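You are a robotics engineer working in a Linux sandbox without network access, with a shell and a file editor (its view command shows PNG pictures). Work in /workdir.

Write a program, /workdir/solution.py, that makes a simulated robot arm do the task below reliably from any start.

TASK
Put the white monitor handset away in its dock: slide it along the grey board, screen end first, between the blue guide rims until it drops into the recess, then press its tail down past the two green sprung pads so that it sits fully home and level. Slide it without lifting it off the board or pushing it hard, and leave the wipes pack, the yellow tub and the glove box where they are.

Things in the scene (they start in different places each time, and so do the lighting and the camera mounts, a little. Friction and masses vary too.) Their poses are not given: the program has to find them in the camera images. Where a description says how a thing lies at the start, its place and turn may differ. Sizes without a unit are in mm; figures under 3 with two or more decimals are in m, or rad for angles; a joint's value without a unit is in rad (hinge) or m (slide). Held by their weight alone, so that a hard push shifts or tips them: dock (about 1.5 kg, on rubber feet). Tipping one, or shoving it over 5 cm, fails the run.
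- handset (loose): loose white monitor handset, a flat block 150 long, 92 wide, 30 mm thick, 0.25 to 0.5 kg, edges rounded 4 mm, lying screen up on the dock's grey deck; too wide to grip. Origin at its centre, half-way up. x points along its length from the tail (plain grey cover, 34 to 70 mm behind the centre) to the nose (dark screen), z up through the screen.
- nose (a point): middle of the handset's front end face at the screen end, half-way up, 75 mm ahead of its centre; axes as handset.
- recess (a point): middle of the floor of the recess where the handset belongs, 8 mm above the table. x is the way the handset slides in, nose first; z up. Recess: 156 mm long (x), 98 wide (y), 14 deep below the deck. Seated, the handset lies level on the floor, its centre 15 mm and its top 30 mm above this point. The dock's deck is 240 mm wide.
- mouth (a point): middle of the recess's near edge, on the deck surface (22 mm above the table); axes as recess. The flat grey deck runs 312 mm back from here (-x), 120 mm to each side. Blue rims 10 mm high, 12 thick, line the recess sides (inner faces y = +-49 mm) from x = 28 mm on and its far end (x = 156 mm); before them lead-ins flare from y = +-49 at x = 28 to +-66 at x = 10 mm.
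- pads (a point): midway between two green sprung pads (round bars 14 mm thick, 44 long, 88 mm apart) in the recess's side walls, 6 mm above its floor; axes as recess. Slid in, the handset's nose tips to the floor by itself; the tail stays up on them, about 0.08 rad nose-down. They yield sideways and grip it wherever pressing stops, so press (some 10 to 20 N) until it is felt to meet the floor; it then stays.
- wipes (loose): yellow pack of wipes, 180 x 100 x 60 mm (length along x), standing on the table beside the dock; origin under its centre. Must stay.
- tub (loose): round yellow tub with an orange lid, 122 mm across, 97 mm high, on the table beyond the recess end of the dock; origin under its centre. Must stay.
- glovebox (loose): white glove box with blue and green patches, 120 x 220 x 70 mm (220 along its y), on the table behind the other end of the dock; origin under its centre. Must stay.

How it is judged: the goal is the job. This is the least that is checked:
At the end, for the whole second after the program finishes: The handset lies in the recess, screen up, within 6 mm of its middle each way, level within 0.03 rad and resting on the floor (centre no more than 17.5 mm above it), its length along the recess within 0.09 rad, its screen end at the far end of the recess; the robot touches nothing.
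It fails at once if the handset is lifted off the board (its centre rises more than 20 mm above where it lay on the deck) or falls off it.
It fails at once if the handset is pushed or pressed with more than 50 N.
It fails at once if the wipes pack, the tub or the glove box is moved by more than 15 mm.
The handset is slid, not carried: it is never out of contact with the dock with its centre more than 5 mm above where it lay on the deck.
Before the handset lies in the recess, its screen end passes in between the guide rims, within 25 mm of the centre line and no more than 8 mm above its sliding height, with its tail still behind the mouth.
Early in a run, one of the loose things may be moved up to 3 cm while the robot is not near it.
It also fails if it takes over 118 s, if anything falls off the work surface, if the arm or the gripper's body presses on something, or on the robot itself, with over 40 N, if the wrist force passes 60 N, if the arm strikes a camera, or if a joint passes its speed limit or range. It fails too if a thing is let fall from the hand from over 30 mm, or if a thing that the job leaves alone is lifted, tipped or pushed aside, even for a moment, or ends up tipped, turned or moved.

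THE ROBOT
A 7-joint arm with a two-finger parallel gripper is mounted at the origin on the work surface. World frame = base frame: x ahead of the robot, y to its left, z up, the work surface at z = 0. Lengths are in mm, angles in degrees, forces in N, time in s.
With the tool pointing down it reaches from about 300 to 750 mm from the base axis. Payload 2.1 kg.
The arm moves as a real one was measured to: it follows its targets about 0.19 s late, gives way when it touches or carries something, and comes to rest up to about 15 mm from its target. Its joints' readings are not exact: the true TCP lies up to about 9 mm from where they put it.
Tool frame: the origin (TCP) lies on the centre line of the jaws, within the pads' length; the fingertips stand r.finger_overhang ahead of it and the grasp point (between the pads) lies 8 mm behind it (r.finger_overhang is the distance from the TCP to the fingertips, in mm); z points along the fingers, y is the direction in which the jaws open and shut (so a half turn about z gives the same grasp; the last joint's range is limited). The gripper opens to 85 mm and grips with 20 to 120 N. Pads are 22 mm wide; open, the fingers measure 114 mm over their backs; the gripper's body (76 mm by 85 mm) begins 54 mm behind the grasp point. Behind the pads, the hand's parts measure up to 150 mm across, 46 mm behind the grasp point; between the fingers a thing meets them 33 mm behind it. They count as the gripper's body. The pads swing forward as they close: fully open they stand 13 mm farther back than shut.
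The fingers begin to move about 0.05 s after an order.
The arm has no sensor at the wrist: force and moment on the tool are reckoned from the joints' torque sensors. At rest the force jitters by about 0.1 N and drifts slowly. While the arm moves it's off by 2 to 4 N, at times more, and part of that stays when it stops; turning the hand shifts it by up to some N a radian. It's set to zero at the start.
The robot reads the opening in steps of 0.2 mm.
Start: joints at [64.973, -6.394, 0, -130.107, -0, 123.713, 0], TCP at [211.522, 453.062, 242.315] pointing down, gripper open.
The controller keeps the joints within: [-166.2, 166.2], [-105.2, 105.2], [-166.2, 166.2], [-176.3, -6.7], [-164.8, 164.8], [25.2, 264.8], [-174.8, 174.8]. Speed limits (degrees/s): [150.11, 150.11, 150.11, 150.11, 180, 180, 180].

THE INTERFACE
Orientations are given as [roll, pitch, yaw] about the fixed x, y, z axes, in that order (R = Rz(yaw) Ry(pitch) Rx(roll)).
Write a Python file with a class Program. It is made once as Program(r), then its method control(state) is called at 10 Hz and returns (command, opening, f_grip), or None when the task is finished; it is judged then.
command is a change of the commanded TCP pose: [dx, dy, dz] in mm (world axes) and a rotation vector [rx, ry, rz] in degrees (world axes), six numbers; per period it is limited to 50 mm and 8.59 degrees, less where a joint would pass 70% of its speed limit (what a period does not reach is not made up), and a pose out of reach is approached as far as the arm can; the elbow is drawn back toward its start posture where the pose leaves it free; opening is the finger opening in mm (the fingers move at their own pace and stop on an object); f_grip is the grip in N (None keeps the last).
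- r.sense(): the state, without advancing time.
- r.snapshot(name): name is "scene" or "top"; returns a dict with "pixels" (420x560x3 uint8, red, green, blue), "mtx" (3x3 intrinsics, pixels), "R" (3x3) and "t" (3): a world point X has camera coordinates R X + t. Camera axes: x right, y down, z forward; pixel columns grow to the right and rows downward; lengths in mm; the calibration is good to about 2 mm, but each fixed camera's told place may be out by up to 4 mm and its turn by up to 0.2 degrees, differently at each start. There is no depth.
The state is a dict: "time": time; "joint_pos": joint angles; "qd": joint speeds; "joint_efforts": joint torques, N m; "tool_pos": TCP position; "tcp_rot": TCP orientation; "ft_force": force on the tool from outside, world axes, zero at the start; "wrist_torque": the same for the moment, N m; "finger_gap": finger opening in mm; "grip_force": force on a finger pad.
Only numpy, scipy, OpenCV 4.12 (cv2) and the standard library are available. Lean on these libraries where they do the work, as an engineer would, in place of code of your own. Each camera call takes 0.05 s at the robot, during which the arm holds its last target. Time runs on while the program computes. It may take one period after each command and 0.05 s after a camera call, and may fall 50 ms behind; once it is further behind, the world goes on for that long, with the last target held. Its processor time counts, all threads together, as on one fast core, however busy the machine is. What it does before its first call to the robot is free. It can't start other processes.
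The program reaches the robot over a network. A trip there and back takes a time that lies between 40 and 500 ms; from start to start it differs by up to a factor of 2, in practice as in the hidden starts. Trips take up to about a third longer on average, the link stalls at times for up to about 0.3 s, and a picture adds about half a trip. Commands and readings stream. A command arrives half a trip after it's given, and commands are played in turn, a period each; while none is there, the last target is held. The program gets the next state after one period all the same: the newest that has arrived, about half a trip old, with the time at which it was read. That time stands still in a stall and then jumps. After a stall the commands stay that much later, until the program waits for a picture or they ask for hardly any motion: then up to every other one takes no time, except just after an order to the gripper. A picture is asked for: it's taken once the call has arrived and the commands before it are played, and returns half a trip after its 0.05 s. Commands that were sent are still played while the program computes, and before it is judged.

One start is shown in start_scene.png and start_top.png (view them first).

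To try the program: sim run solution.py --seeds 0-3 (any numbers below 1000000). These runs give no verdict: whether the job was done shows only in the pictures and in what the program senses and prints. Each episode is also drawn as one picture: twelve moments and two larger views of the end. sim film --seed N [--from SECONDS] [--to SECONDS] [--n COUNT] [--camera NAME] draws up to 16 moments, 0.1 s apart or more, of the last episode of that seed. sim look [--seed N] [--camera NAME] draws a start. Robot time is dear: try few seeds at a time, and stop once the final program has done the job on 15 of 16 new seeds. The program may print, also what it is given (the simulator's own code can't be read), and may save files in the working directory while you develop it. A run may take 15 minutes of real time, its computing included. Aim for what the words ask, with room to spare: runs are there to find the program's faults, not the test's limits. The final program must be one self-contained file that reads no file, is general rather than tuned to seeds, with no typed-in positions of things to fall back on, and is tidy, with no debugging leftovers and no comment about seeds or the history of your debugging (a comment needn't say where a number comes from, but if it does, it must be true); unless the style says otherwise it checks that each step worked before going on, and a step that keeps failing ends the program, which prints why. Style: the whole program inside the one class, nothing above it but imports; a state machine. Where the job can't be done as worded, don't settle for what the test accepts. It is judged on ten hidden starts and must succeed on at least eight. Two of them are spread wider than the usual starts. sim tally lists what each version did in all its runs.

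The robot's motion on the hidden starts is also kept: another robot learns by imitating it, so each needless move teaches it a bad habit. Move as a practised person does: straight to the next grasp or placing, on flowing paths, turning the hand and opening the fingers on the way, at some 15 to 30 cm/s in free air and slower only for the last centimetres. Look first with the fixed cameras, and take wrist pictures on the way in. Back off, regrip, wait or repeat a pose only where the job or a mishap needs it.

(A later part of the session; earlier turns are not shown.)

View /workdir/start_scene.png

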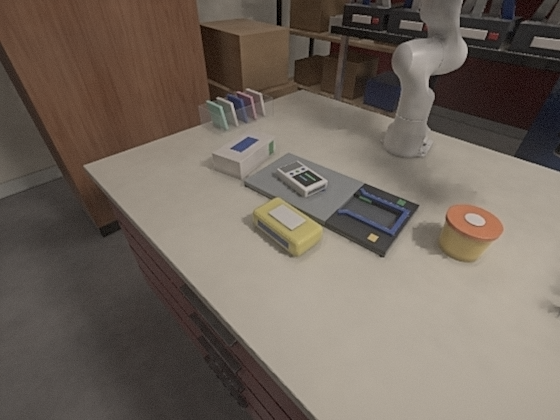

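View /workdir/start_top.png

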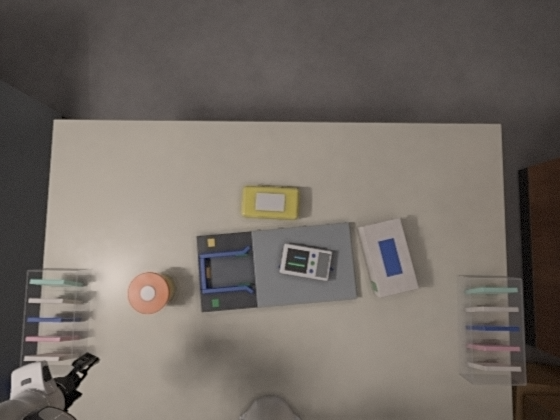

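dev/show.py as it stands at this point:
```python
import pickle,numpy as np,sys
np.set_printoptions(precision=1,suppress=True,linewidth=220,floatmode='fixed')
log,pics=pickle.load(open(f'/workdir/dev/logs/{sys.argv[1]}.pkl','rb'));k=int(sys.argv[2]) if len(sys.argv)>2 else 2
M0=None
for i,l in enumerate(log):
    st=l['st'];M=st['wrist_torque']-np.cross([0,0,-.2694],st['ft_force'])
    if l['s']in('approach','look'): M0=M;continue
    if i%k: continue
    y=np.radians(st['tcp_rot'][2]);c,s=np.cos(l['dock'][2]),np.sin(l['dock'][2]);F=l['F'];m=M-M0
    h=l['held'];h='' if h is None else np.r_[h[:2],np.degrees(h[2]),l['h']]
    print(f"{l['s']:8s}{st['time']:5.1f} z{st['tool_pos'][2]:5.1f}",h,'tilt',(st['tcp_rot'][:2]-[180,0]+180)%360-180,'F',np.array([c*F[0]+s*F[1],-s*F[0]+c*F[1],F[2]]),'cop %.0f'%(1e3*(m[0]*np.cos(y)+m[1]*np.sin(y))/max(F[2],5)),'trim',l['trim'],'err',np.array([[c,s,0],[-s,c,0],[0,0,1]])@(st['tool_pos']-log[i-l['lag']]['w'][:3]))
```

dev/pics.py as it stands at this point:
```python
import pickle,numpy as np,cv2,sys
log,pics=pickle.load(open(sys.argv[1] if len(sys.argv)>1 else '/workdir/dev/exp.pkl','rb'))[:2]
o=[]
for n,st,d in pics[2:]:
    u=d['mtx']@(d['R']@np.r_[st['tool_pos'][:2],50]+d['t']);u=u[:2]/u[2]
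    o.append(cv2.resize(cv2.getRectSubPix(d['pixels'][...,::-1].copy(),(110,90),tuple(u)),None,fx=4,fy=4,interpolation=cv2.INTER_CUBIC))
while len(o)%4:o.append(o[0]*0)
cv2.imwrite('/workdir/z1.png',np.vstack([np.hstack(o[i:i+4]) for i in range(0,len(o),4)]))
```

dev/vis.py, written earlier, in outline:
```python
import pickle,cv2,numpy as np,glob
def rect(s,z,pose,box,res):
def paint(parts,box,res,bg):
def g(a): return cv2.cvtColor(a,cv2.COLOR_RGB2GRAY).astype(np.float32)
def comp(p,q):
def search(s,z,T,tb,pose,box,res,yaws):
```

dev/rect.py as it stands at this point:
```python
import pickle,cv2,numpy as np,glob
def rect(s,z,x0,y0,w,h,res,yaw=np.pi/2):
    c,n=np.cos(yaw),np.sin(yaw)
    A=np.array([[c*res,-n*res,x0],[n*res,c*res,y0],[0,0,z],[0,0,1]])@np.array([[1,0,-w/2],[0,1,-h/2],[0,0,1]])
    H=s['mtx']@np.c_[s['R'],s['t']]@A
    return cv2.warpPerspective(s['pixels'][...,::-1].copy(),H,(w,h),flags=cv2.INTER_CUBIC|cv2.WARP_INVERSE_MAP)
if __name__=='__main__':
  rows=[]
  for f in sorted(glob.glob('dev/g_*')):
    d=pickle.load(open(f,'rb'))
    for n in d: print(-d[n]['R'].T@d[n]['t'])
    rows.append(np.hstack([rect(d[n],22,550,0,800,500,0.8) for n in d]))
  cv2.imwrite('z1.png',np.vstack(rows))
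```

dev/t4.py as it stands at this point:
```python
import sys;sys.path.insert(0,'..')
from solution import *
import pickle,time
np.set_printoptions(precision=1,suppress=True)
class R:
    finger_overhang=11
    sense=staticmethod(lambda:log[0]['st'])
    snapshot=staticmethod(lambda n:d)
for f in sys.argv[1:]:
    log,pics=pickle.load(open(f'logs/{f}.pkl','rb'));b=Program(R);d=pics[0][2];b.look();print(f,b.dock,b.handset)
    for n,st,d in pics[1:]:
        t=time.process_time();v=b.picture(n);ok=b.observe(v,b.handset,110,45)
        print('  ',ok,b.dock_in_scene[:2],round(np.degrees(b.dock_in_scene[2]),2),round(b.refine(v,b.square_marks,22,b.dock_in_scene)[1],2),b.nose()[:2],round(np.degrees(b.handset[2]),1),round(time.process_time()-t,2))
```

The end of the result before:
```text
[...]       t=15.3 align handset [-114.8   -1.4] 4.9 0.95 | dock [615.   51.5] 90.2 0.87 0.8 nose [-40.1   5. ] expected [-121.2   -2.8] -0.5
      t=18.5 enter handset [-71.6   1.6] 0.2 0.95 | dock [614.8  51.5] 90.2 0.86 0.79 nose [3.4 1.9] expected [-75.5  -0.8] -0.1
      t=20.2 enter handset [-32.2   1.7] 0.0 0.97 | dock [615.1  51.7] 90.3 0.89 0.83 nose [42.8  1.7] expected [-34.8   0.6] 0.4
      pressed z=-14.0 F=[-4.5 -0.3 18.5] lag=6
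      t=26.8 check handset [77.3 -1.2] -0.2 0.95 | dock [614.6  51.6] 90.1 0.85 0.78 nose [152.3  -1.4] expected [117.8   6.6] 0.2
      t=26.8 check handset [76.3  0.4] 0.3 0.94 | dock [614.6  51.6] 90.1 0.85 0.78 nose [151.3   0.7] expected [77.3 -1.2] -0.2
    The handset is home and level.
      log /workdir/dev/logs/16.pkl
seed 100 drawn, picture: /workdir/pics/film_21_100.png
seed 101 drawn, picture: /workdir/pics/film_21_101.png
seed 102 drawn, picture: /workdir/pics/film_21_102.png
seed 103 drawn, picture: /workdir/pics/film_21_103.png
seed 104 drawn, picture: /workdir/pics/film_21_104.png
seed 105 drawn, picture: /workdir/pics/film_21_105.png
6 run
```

```bash
cd /workdir/dev; python3 show.py 12 2 | sed -n 4,24p;python3 show.py 12 2 | sed -n 42,72p; echo; python3 show.py 13 2 | sed -n 5,28p; echo;  python3 show.py 15 2 | sed -n 24,45p; python3 pics.py logs/12.pkl; cp ../z1.png ../z2.png; python3 - <<'E'
import pickle,cv2,numpy as np
from vis import rect
o=[]
for f,k in((11,1),(12,1),(14,2),(16,1)):
    log,pics=pickle.load(open(f'logs/{f}.pkl','rb'));o.append(rect(pics[k][2],52,log[-1]['dock'],(-270,10,-90,110),.6)[...,::-1])
cv2.imwrite('../z1.png',np.vstack([np.hstack(o[:2]),np.hstack(o[2:])]))
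E
```

View /workdir/z2.png

View /workdir/z1.png

```text
touch     4.5 z 73.0 [-135.3    1.5   16.6   14.0] tilt [-0.2 -0.9] F [-1.4 -0.4 -0.1] cop -16 trim [0.0 0.0 0.0 0.0 0.0 0.0] err [ 3.6  1.0 -2.9]
touch     4.7 z 65.9 [-135.7    1.7   16.6    6.9] tilt [-0.2 -0.9] F [-1.2 -1.6 -0.2] cop 39 trim [0.0 0.0 0.0 0.0 0.0 0.0] err [ 3.2  1.2 -1.5]
touch     4.9 z 59.7 [-136.1    1.8   17.0    0.7] tilt [-0.1 -0.9] F [0.3 2.0 5.3] cop 15 trim [0.0 0.0 0.0 0.0 0.0 0.0] err [3.0 1.1 0.7]
touch     5.1 z 59.3 [-136.0    1.7   17.4    0.3] tilt [-0.1 -1.0] F [ 0.0  4.7 14.5] cop -0 trim [0.0 0.0 0.0 0.0 0.0 0.0] err [3.0 0.7 0.3]
align     5.3 z 59.2 [-138.1    8.0   16.5   -0.1] tilt [ 0.0 -1.0] F [-0.2  5.1 17.8] cop -5 trim [ 0.0 -0.3  1.4  0.0 -0.0 -0.0] err [3.1 0.8 0.2]
align     5.5 z 59.1 [-138.0    8.0   16.5   -0.2] tilt [ 0.1 -1.0] F [-1.5  5.3 18.2] cop -14 trim [ 0.1 -1.0  3.5  0.0 -0.1 -0.0] err [3.3 0.8 0.1]
align     5.7 z 59.1 [-137.2    7.3   15.7   -0.2] tilt [ 0.3 -0.6] F [-4.2  7.1 18.0] cop -32 trim [ 0.1 -1.1  4.4  0.0 -0.3 -0.0] err [ 0.8 -0.1 -0.2]
align     5.9 z 59.3 [-134.0    4.0   11.9    0.0] tilt [ 0.4 -0.4] F [-4.2  4.0 13.7] cop -8 trim [ 0.2 -1.3  4.3  0.0 -0.3 -0.1] err [2.1 0.1 0.0]
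align     6.1 z 59.4 [-130.0   -0.5    6.9    0.1] tilt [ 0.4 -0.4] F [-4.4  3.7 11.2] cop -29 trim [ 0.4 -1.6  3.4 -0.0 -0.4 -0.2] err [3.0 0.8 0.1]
align     6.6 z 59.3 [-137.5    6.2   17.8    0.0] tilt [ 0.4 -0.5] F [-2.7  6.7 16.0] cop -40 trim [ 0.9 -5.5  3.0 -0.1 -0.7 -0.3] err [5.3 0.1 0.0]
align     6.8 z 59.3 [-137.4    6.0   17.6    0.0] tilt [ 0.4 -0.5] F [-3.2  7.6 16.9] cop -30 trim [ 0.9 -5.5  3.5 -0.1 -0.8 -0.2] err [3.8 0.8 0.0]
align     7.0 z 59.3 [-136.5    4.9   16.6    0.1] tilt [ 0.4 -0.6] F [-2.6  5.7 13.7] cop -21 trim [ 0.8 -5.6  3.0 -0.1 -0.9 -0.1] err [ 0.9 -0.8  0.1]
align     7.2 z 59.4 [-133.4    1.9   12.6    0.1] tilt [ 0.4 -0.7] F [-2.3  4.2 10.8] cop -28 trim [ 0.7 -5.8  1.8 -0.1 -0.9 -0.1] err [ 2.2 -0.7  0.1]
align     7.4 z 59.4 [-129.9   -2.1    7.7    0.1] tilt [ 0.4 -0.7] F [-2.6  5.6 10.7] cop -45 trim [ 0.8 -6.2  0.5 -0.2 -1.0 -0.2] err [ 2.9 -0.2  0.1]
check     7.6 z 59.4 [-124.8   -9.1   -0.1    0.1] tilt [ 0.4 -0.7] F [-3.1  6.2 12.5] cop -38 trim [0.0 0.0 0.0 0.0 0.0 0.0] err [3.3 0.1 0.1]
check     8.1 z 59.3 [-124.7   -9.4   -0.4    0.1] tilt [ 0.4 -0.7] F [-2.7  6.5 13.3] cop -38 trim [0.0 0.0 0.0 0.0 0.0 0.0] err [3.3 0.2 0.1]
check     8.3 z 59.5 [-124.5   -9.5   -0.4    0.3] tilt [ 0.3 -0.4] F [-4.1  4.1  7.1] cop -41 trim [0.0 0.0 0.0 0.0 0.0 0.0] err [3.2 0.1 0.3]
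check     8.5 z 59.9 [-124.4   -9.6   -0.4    0.6] tilt [ 0.3 -0.3] F [-2.3  0.3 -1.3] cop -18 trim [0.0 0.0 0.0 0.0 0.0 0.0] err [ 1.3 -0.3  0.5]
check     8.7 z 63.8 [-124.1  -10.7   -0.1    4.5] tilt [ 0.0 -0.1] F [-0.7  0.6 -2.0] cop -53 trim [0.0 0.0 0.0 0.0 0.0 0.0] err [ 0.8 -1.6  3.3]
touch     9.2 z115.4 [-137.9    6.1   18.3   56.2] tilt [-0.6 -0.4] F [-0.5  0.3 -0.5] cop -39 trim [0.0 0.0 0.0 0.0 0.0 0.0] err [ 2.0 -2.2 31.1]
touch     9.4 z115.2 [-138.1    7.3   18.4   56.0] tilt [-0.4 -0.4] F [-0.5 -0.6 -1.2] cop -5 trim [0.0 0.0 0.0 0.0 0.0 0.0] err [ 1.9 -1.0  7.1]
align    13.0 z 58.7 [-131.0    0.4   11.4   -0.2] tilt [-0.0 -0.5] F [-3.7  1.1 13.4] cop -9 trim [ 0.8 -0.8  1.5 -0.0  0.5 -0.1] err [ 3.3 -0.0 -0.2]
align    13.2 z 58.7 [-126.9   -4.2    5.9   -0.1] tilt [ 0.0 -0.4] F [-4.0  2.2 13.5] cop -33 trim [ 0.8 -1.5  1.1 -0.1  0.4 -0.3] err [ 4.6  0.2 -0.1]
align    13.7 z 58.8 [-130.2   -0.7    9.6   -0.1] tilt [ 0.1 -0.2] F [-2.2  2.8 13.3] cop -41 trim [ 0.5 -6.1  0.6 -0.1  0.1 -0.6] err [ 5.4  0.2 -0.1]
align    13.9 z 58.8 [-130.1   -0.8    9.4   -0.1] tilt [ 0.1 -0.2] F [-1.8  2.6 13.5] cop -32 trim [ 0.5 -6.1  0.1 -0.1 -0.1 -0.6] err [ 4.4  0.4 -0.1]
align    14.1 z 58.8 [-130.2   -1.3    9.4    0.0] tilt [ 0.1 -0.2] F [-0.9  7.8 15.5] cop -33 trim [ 0.5 -6.1  0.1 -0.2 -0.3 -0.5] err [ 0.0 -0.3  0.0]
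align    14.3 z 59.0 [-129.2   -6.5    9.3    0.2] tilt [ 0.3 -0.2] F [-1.8  6.4 12.3] cop -44 trim [ 0.4 -5.9 -0.8 -0.2 -0.5 -0.5] err [-1.5 -0.4  0.2]
align    14.8 z 58.8 [-130.7  -13.4   17.9   -0.1] tilt [-0.0 -0.2] F [-1.5  7.0 14.3] cop -45 trim [ 0.0 -1.0 -1.2 -0.3 -0.7 -0.0] err [-1.9 -6.7 -0.1]
align    15.0 z 58.7 [-130.7  -13.4   17.9   -0.1] tilt [-0.0 -0.2] F [-1.4  6.5 14.8] cop -44 trim [-0.0 -1.0 -1.4 -0.3 -1.0 -0.0] err [-4.4 -1.5 -0.1]
align    15.2 z 58.6 [-130.2  -13.5   17.0   -0.3] tilt [-0.0 -0.2] F [-0.3  2.1 15.3] cop -30 trim [-0.0 -1.0 -1.1 -0.4 -1.2  0.0] err [ 0.4 -0.0 -0.3]
align    15.4 z 58.8 [-130.1  -14.7   13.8    0.0] tilt [-1.1 -0.1] F [-2.8 -1.6 15.3] cop 15 trim [-0.0 -1.0 -1.0 -0.3 -1.1  0.3] err [-1.2 -1.5  0.0]
align    15.6 z 59.4 [-130.8  -16.4    9.0    0.5] tilt [-2.1 -0.2] F [-4.9 -4.3 15.7] cop 10 trim [ 0.1 -0.7 -0.7 -0.2 -0.8  1.0] err [-4.6 -4.5  0.5]
align    15.8 z 59.5 [-128.8  -13.3   15.8    0.7] tilt [-2.4 -0.2] F [-5.3 -4.3 14.0] cop 32 trim [-5.7  9.1 -0.6 -0.1 -0.7 -0.1] err [-7.7 -7.1  0.7]
align    16.3 z 59.4 [-128.7  -13.2   15.7    0.6] tilt [-2.2 -0.2] F [-5.5 -4.4 14.1] cop 21 trim [-5.7  9.1 -0.9  0.0 -0.4 -0.1] err [-7.5 -6.7  0.6]
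align    16.5 z 59.6 [-128.7  -13.4   15.7    0.7] tilt [-2.2 -0.2] F [-5.7 -3.3 11.7] cop 25 trim [-5.7  9.1 -1.6  0.2 -0.2 -0.1] err [-7.7 -7.4  0.7]
align    16.7 z 59.2 [-128.3  -13.9   15.8    0.4] tilt [-1.4 -0.1] F [-5.6  1.0 12.5] cop 32 trim [-5.7  9.0 -2.6  0.3  0.1 -0.1] err [-0.2  1.0  0.4]
done     16.9 z 58.8 [-122.8  -18.6   19.9   -0.1] tilt [-0.2  0.1] F [-4.5  5.6 14.7] cop -31 trim [0.0 0.0 0.0 0.0 0.0 0.0] err [-0.0  3.6 -0.1]
done     17.3 z 58.8 [-122.5  -19.0   19.8    0.0] tilt [ 0.0 -0.0] F [-4.6  5.8 14.5] cop -44 trim [0.0 0.0 0.0 0.0 0.0 0.0] err [3.0 2.1 0.0]
done     17.5 z 59.1 [-122.5  -19.4   19.8    0.3] tilt [-0.0 -0.0] F [-2.0  3.8  7.6] cop -58 trim [0.0 0.0 0.0 0.0 0.0 0.0] err [2.3 3.3 0.3]
done     17.7 z 59.4 [-122.4  -19.3   19.9    0.6] tilt [-0.1 -0.1] F [-1.1  0.2 -0.6] cop -43 trim [0.0 0.0 0.0 0.0 0.0 0.0] err [1.1 0.6 0.6]
done     17.9 z 64.1 [-122.0  -20.6   19.9    5.3] tilt [-0.3 -0.2] F [-0.4 -0.1 -1.8] cop -31 trim [0.0 0.0 0.0 0.0 0.0 0.0] err [ 0.8 -2.0  4.2]

enter     5.2 z 44.8 [-169.8   -3.0    2.4  -14.2] tilt [-0.2 -0.9] F [ 0.1  0.7 -0.5] cop 17 trim [0.0 0.0 0.0 0.0 0.0 0.0] err [2.7 0.3 0.2]
enter     5.4 z 39.3 [-169.2   -2.8    2.9  -19.7] tilt [-0.2 -0.8] F [0.2 0.6 0.2] cop 20 trim [0.0 0.0 0.0 0.0 0.0 0.0] err [ 3.1 -0.2 -3.7]
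enter     5.6 z 39.1 [-163.3   -4.6    2.7  -19.9] tilt [-0.1 -0.3] F [-1.0  1.4 -0.2] cop -23 trim [-0.4  0.0  0.8 -0.1  0.0 -0.0] err [ 2.5 -2.1 -3.9]
enter     5.8 z 39.8 [-151.3   -4.6    2.7  -19.2] tilt [0.0 0.1] F [-0.6  1.0 -1.3] cop -8 trim [-0.9  0.0  1.5 -0.1  0.0 -0.0] err [ 1.8 -2.5 -3.2]
enter     6.0 z 40.0 [-138.1   -3.7    2.3  -19.0] tilt [0.1 0.2] F [-1.6  2.0 -2.5] cop -64 trim [-1.4  0.0  2.1 -0.0 -0.0 -0.0] err [ 1.9 -2.1 -3.0]
enter     6.2 z 40.9 [-125.7   -2.7    1.8  -18.1] tilt [0.1 0.1] F [-1.1  0.4 -1.5] cop 18 trim [-1.7  0.0  2.5 -0.0 -0.0 -0.0] err [ 1.5 -1.4 -2.1]
enter     6.4 z 41.8 [-113.1   -1.6    1.3  -17.2] tilt [0.1 0.1] F [-1.2  0.3 -1.8] cop 25 trim [-1.9  0.0  2.8  0.0 -0.0 -0.0] err [ 1.1 -0.6 -1.2]
enter     6.6 z 42.4 [-100.5   -0.6    0.8  -16.6] tilt [0.0 0.0] F [-1.3  0.4 -1.7] cop 20 trim [-1.9  0.1  3.0  0.0 -0.0 -0.0] err [ 0.8  0.1 -0.6]
enter     6.8 z 42.8 [-68.4   5.5   0.3 -16.2] tilt [-0.0 -0.1] F [0.0 0.0 0.0] cop 16 trim [-0.9 -1.8  3.0  0.0 -0.0 -0.1] err [ 0.8  0.5 -0.2]
enter     7.4 z 44.2 [-68.2   5.7   0.3 -14.8] tilt [-0.1 -0.0] F [ 0.1 -0.3  0.6] cop 33 trim [-0.9 -1.8  2.8  0.0 -0.0 -0.1] err [3.6 1.4 1.2]
enter     7.6 z 44.2 [-68.2   5.7   0.3 -14.8] tilt [-0.1  0.0] F [-0.4 -0.0  0.9] cop 29 trim [-0.8 -1.8  2.6  0.0 -0.0 -0.0] err [2.1 1.3 1.2]
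enter     7.8 z 44.2 [-67.0   5.3   0.3 -14.8] tilt [-0.0  0.1] F [-1.1  0.6  0.9] cop 19 trim [-0.8 -1.9  2.3  0.0  0.0 -0.1] err [0.6 0.2 1.2]
check     8.0 z 45.1 [-55.4   2.6   1.1 -13.9] tilt [-0.1  0.1] F [0.0 0.0 0.0] cop 6 trim [0.0 0.0 0.0 0.0 0.0 0.0] err [ 1.5 -0.4  2.1]
check     8.5 z 46.2 [-55.4   2.3   1.0 -12.8] tilt [ 0.2 -0.2] F [-0.2 -0.5 -0.2] cop -4 trim [0.0 0.0 0.0 0.0 0.0 0.0] err [ 2.8 -2.2  3.2]
check     8.7 z 46.2 [-55.0   2.3   1.1 -12.8] tilt [ 0.2 -0.2] F [-0.5 -0.3  0.0] cop -10 trim [0.0 0.0 0.0 0.0 0.0 0.0] err [ 2.4 -1.8  3.2]
check     8.9 z 46.2 [-53.8   2.0   1.2 -12.8] tilt [ 0.3 -0.1] F [-0.0  0.5  0.4] cop -50 trim [0.0 0.0 0.0 0.0 0.0 0.0] err [ 1.6 -0.8  1.2]
check     9.1 z 48.7 [-53.9   1.1   1.2 -10.3] tilt [0.2 0.0] F [ 0.5 -0.9 -1.0] cop 2 trim [0.0 0.0 0.0 0.0 0.0 0.0] err [ 1.5 -1.6  1.5]
touch     9.6 z115.9 [-53.3   2.0   1.1  56.9] tilt [-0.5 -0.0] F [-0.3  0.7 -0.1] cop -32 trim [0.0 0.0 0.0 0.0 0.0 0.0] err [ 1.9 -2.5 42.9]
touch     9.8 z115.7 [-53.0   3.5   1.1  56.7] tilt [-0.4 -0.1] F [ 0.1 -0.0  0.2] cop 6 trim [0.0 0.0 0.0 0.0 0.0 0.0] err [ 2.1 -1.0 11.2]
touch    10.1 z113.9 [-51.1   5.2   1.1  54.9] tilt [-0.1 -0.2] F [ 0.2  0.7 -0.6] cop -35 trim [0.0 0.0 0.0 0.0 0.0 0.0] err [3.7 0.6 4.9]
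touch    10.2 z110.8 [-43.7   5.9   1.2  51.8] tilt [-0.0 -0.2] F [-1.4 -0.2  0.3] cop 13 trim [0.0 0.0 0.0 0.0 0.0 0.0] err [4.0 0.1 1.8]
touch    10.4 z107.5 [-34.1   6.2   1.4  48.5] tilt [-0.1 -0.3] F [-0.6 -0.2 -0.2] cop 11 trim [0.0 0.0 0.0 0.0 0.0 0.0] err [ 3.7 -1.2 -1.4]
touch    10.7 z106.7 [-25.1   7.6   1.5  47.7] tilt [-0.1 -0.3] F [-1.0  0.4 -0.0] cop -19 trim [0.0 0.0 0.0 0.0 0.0 0.0] err [ 2.8 -1.5 -1.7]
touch    10.8 z106.1 [-16.3   9.3   1.7  47.1] tilt [-0.1 -0.4] F [-0.9 -0.3 -0.4] cop 16 trim [0.0 0.0 0.0 0.0 0.0 0.0] err [ 1.8 -1.4 -1.0]

enter     9.3 z 40.7 [-146.6  -15.4   -1.0  -18.6] tilt [-0.4 -0.8] F [-2.1  0.1 -1.1] cop -7 trim [-0.4 -0.2  0.9 -0.3  0.1  0.0] err [ 0.2 -2.8 -2.6]
enter     9.5 z 40.9 [-134.4  -15.4   -0.8  -18.4] tilt [-0.3 -0.4] F [-1.7 -0.5 -1.0] cop -3 trim [-1.0 -0.4  1.4 -0.4  0.1  0.0] err [-0.5 -3.8 -2.4]
enter     9.7 z 41.0 [-120.9  -13.4   -0.6  -18.2] tilt [-0.1 -0.2] F [-1.5 -0.8  0.2] cop -35 trim [-1.8 -0.7  1.8 -0.4  0.1  0.1] err [ 0.1 -4.5 -2.2]
enter     9.9 z 41.4 [-108.1  -10.2   -0.4  -17.9] tilt [ 0.0 -0.0] F [-2.0  0.0 -1.9] cop 15 trim [-2.6 -1.0  2.2 -0.4  0.1  0.1] err [ 0.2 -3.9 -1.9]
enter    10.1 z 42.0 [-95.6  -6.6  -0.2 -17.3] tilt [0.1 0.1] F [-1.9 -0.4 -0.9] cop -9 trim [-3.2 -1.1  2.5 -0.4  0.1  0.1] err [-0.1 -2.9 -1.3]
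enter    10.7 z 44.4 [-66.7   6.2  -0.5 -14.9] tilt [0.0 0.1] F [ 0.5 -0.1 -0.1] cop 11 trim [-2.2 -3.1  2.5 -0.4  0.1  0.0] err [8.2 2.4 1.1]
enter    10.9 z 44.5 [-66.6   6.4  -0.5 -14.8] tilt [0.0 0.1] F [0.6 0.1 0.1] cop 7 trim [-2.1 -3.1  2.3 -0.4  0.1  0.0] err [2.3 1.5 1.2]
enter    11.1 z 44.5 [-66.6   6.3  -0.5 -14.8] tilt [0.0 0.1] F [ 0.7  0.4 -0.0] cop 7 trim [-2.0 -3.1  2.0 -0.4  0.1  0.0] err [0.1 0.6 1.2]
enter    11.3 z 44.5 [-65.9   6.1  -0.5 -14.8] tilt [0.0 0.1] F [0.2 0.8 0.7] cop -13 trim [-1.9 -3.2  1.8 -0.3  0.1  0.0] err [-1.1  1.6  1.2]
check    11.9 z 46.2 [-58.0   4.3   0.5 -13.0] tilt [-0.0 -0.1] F [-0.0  0.0 -0.1] cop -12 trim [0.0 0.0 0.0 0.0 0.0 0.0] err [ 1.3 -1.0  3.0]
check    12.1 z 46.2 [-58.0   4.2   0.5 -13.0] tilt [-0.0 -0.1] F [-0.2  0.1 -0.2] cop -13 trim [0.0 0.0 0.0 0.0 0.0 0.0] err [-0.7  0.3  3.0]
check    12.3 z 46.5 [-57.4   4.1   0.6 -12.8] tilt [ 0.0 -0.1] F [-0.3  0.1 -0.8] cop -14 trim [0.0 0.0 0.0 0.0 0.0 0.0] err [ 0.6 -0.3  2.3]
check    12.5 z 47.3 [-57.3   3.4   0.6 -11.9] tilt [-0.0 -0.1] F [ 0.9 -0.3  0.0] cop -14 trim [0.0 0.0 0.0 0.0 0.0 0.0] err [ 0.7 -1.1  1.1]
check    12.7 z 51.5 [-57.3   2.7   0.6  -7.8] tilt [-0.0 -0.1] F [ 1.5  0.0 -2.2] cop 16 trim [0.0 0.0 0.0 0.0 0.0 0.0] err [ 0.7 -1.8 -4.9]
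touch    13.3 z116.7 [-56.1   4.5   0.6  57.4] tilt [-0.5 -0.1] F [ 0.5  0.3 -0.6] cop 13 trim [0.0 0.0 0.0 0.0 0.0 0.0] err [ 1.6 -1.7 25.4]
touch    13.5 z115.3 [-55.6   5.8   0.6  56.0] tilt [-0.3 -0.2] F [-0.1 -0.0  0.4] cop -23 trim [0.0 0.0 0.0 0.0 0.0 0.0] err [ 2.1 -0.3  6.0]
touch    13.7 z114.4 [-55.0   6.6   0.6  55.1] tilt [-0.2 -0.2] F [-0.8 -0.4  0.3] cop -4 trim [0.0 0.0 0.0 0.0 0.0 0.0] err [2.3 0.4 5.1]
touch    13.9 z111.3 [-49.9   7.2   0.6  52.0] tilt [-0.1 -0.4] F [-1.1  0.2  0.1] cop -13 trim [0.0 0.0 0.0 0.0 0.0 0.0] err [0.3 0.1 2.0]
touch    14.1 z107.5 [-40.6   6.6   0.7  48.2] tilt [-0.2 -0.4] F [-1.4  0.2 -0.5] cop -1 trim [0.0 0.0 0.0 0.0 0.0 0.0] err [-0.5 -2.1 -1.7]
touch    14.3 z106.9 [-29.8   7.3   0.8  47.6] tilt [-0.1 -0.4] F [-0.2 -0.2 -0.1] cop 1 trim [0.0 0.0 0.0 0.0 0.0 0.0] err [ 0.3 -2.9 -1.9]
touch    14.5 z106.7 [-20.2   8.8   0.9  47.4] tilt [-0.2 -0.4] F [-0.9 -0.6  0.1] cop -1 trim [0.0 0.0 0.0 0.0 0.0 0.0] err [-0.0 -3.0 -0.8]
touch    14.7 z103.3 [-10.6  10.7   1.0  44.0] tilt [-0.2 -0.4] F [0.0 0.0 0.2] cop -3 trim [0.0 0.0 0.0 0.0 0.0 0.0] err [ 0.5 -2.5 -0.0]
```

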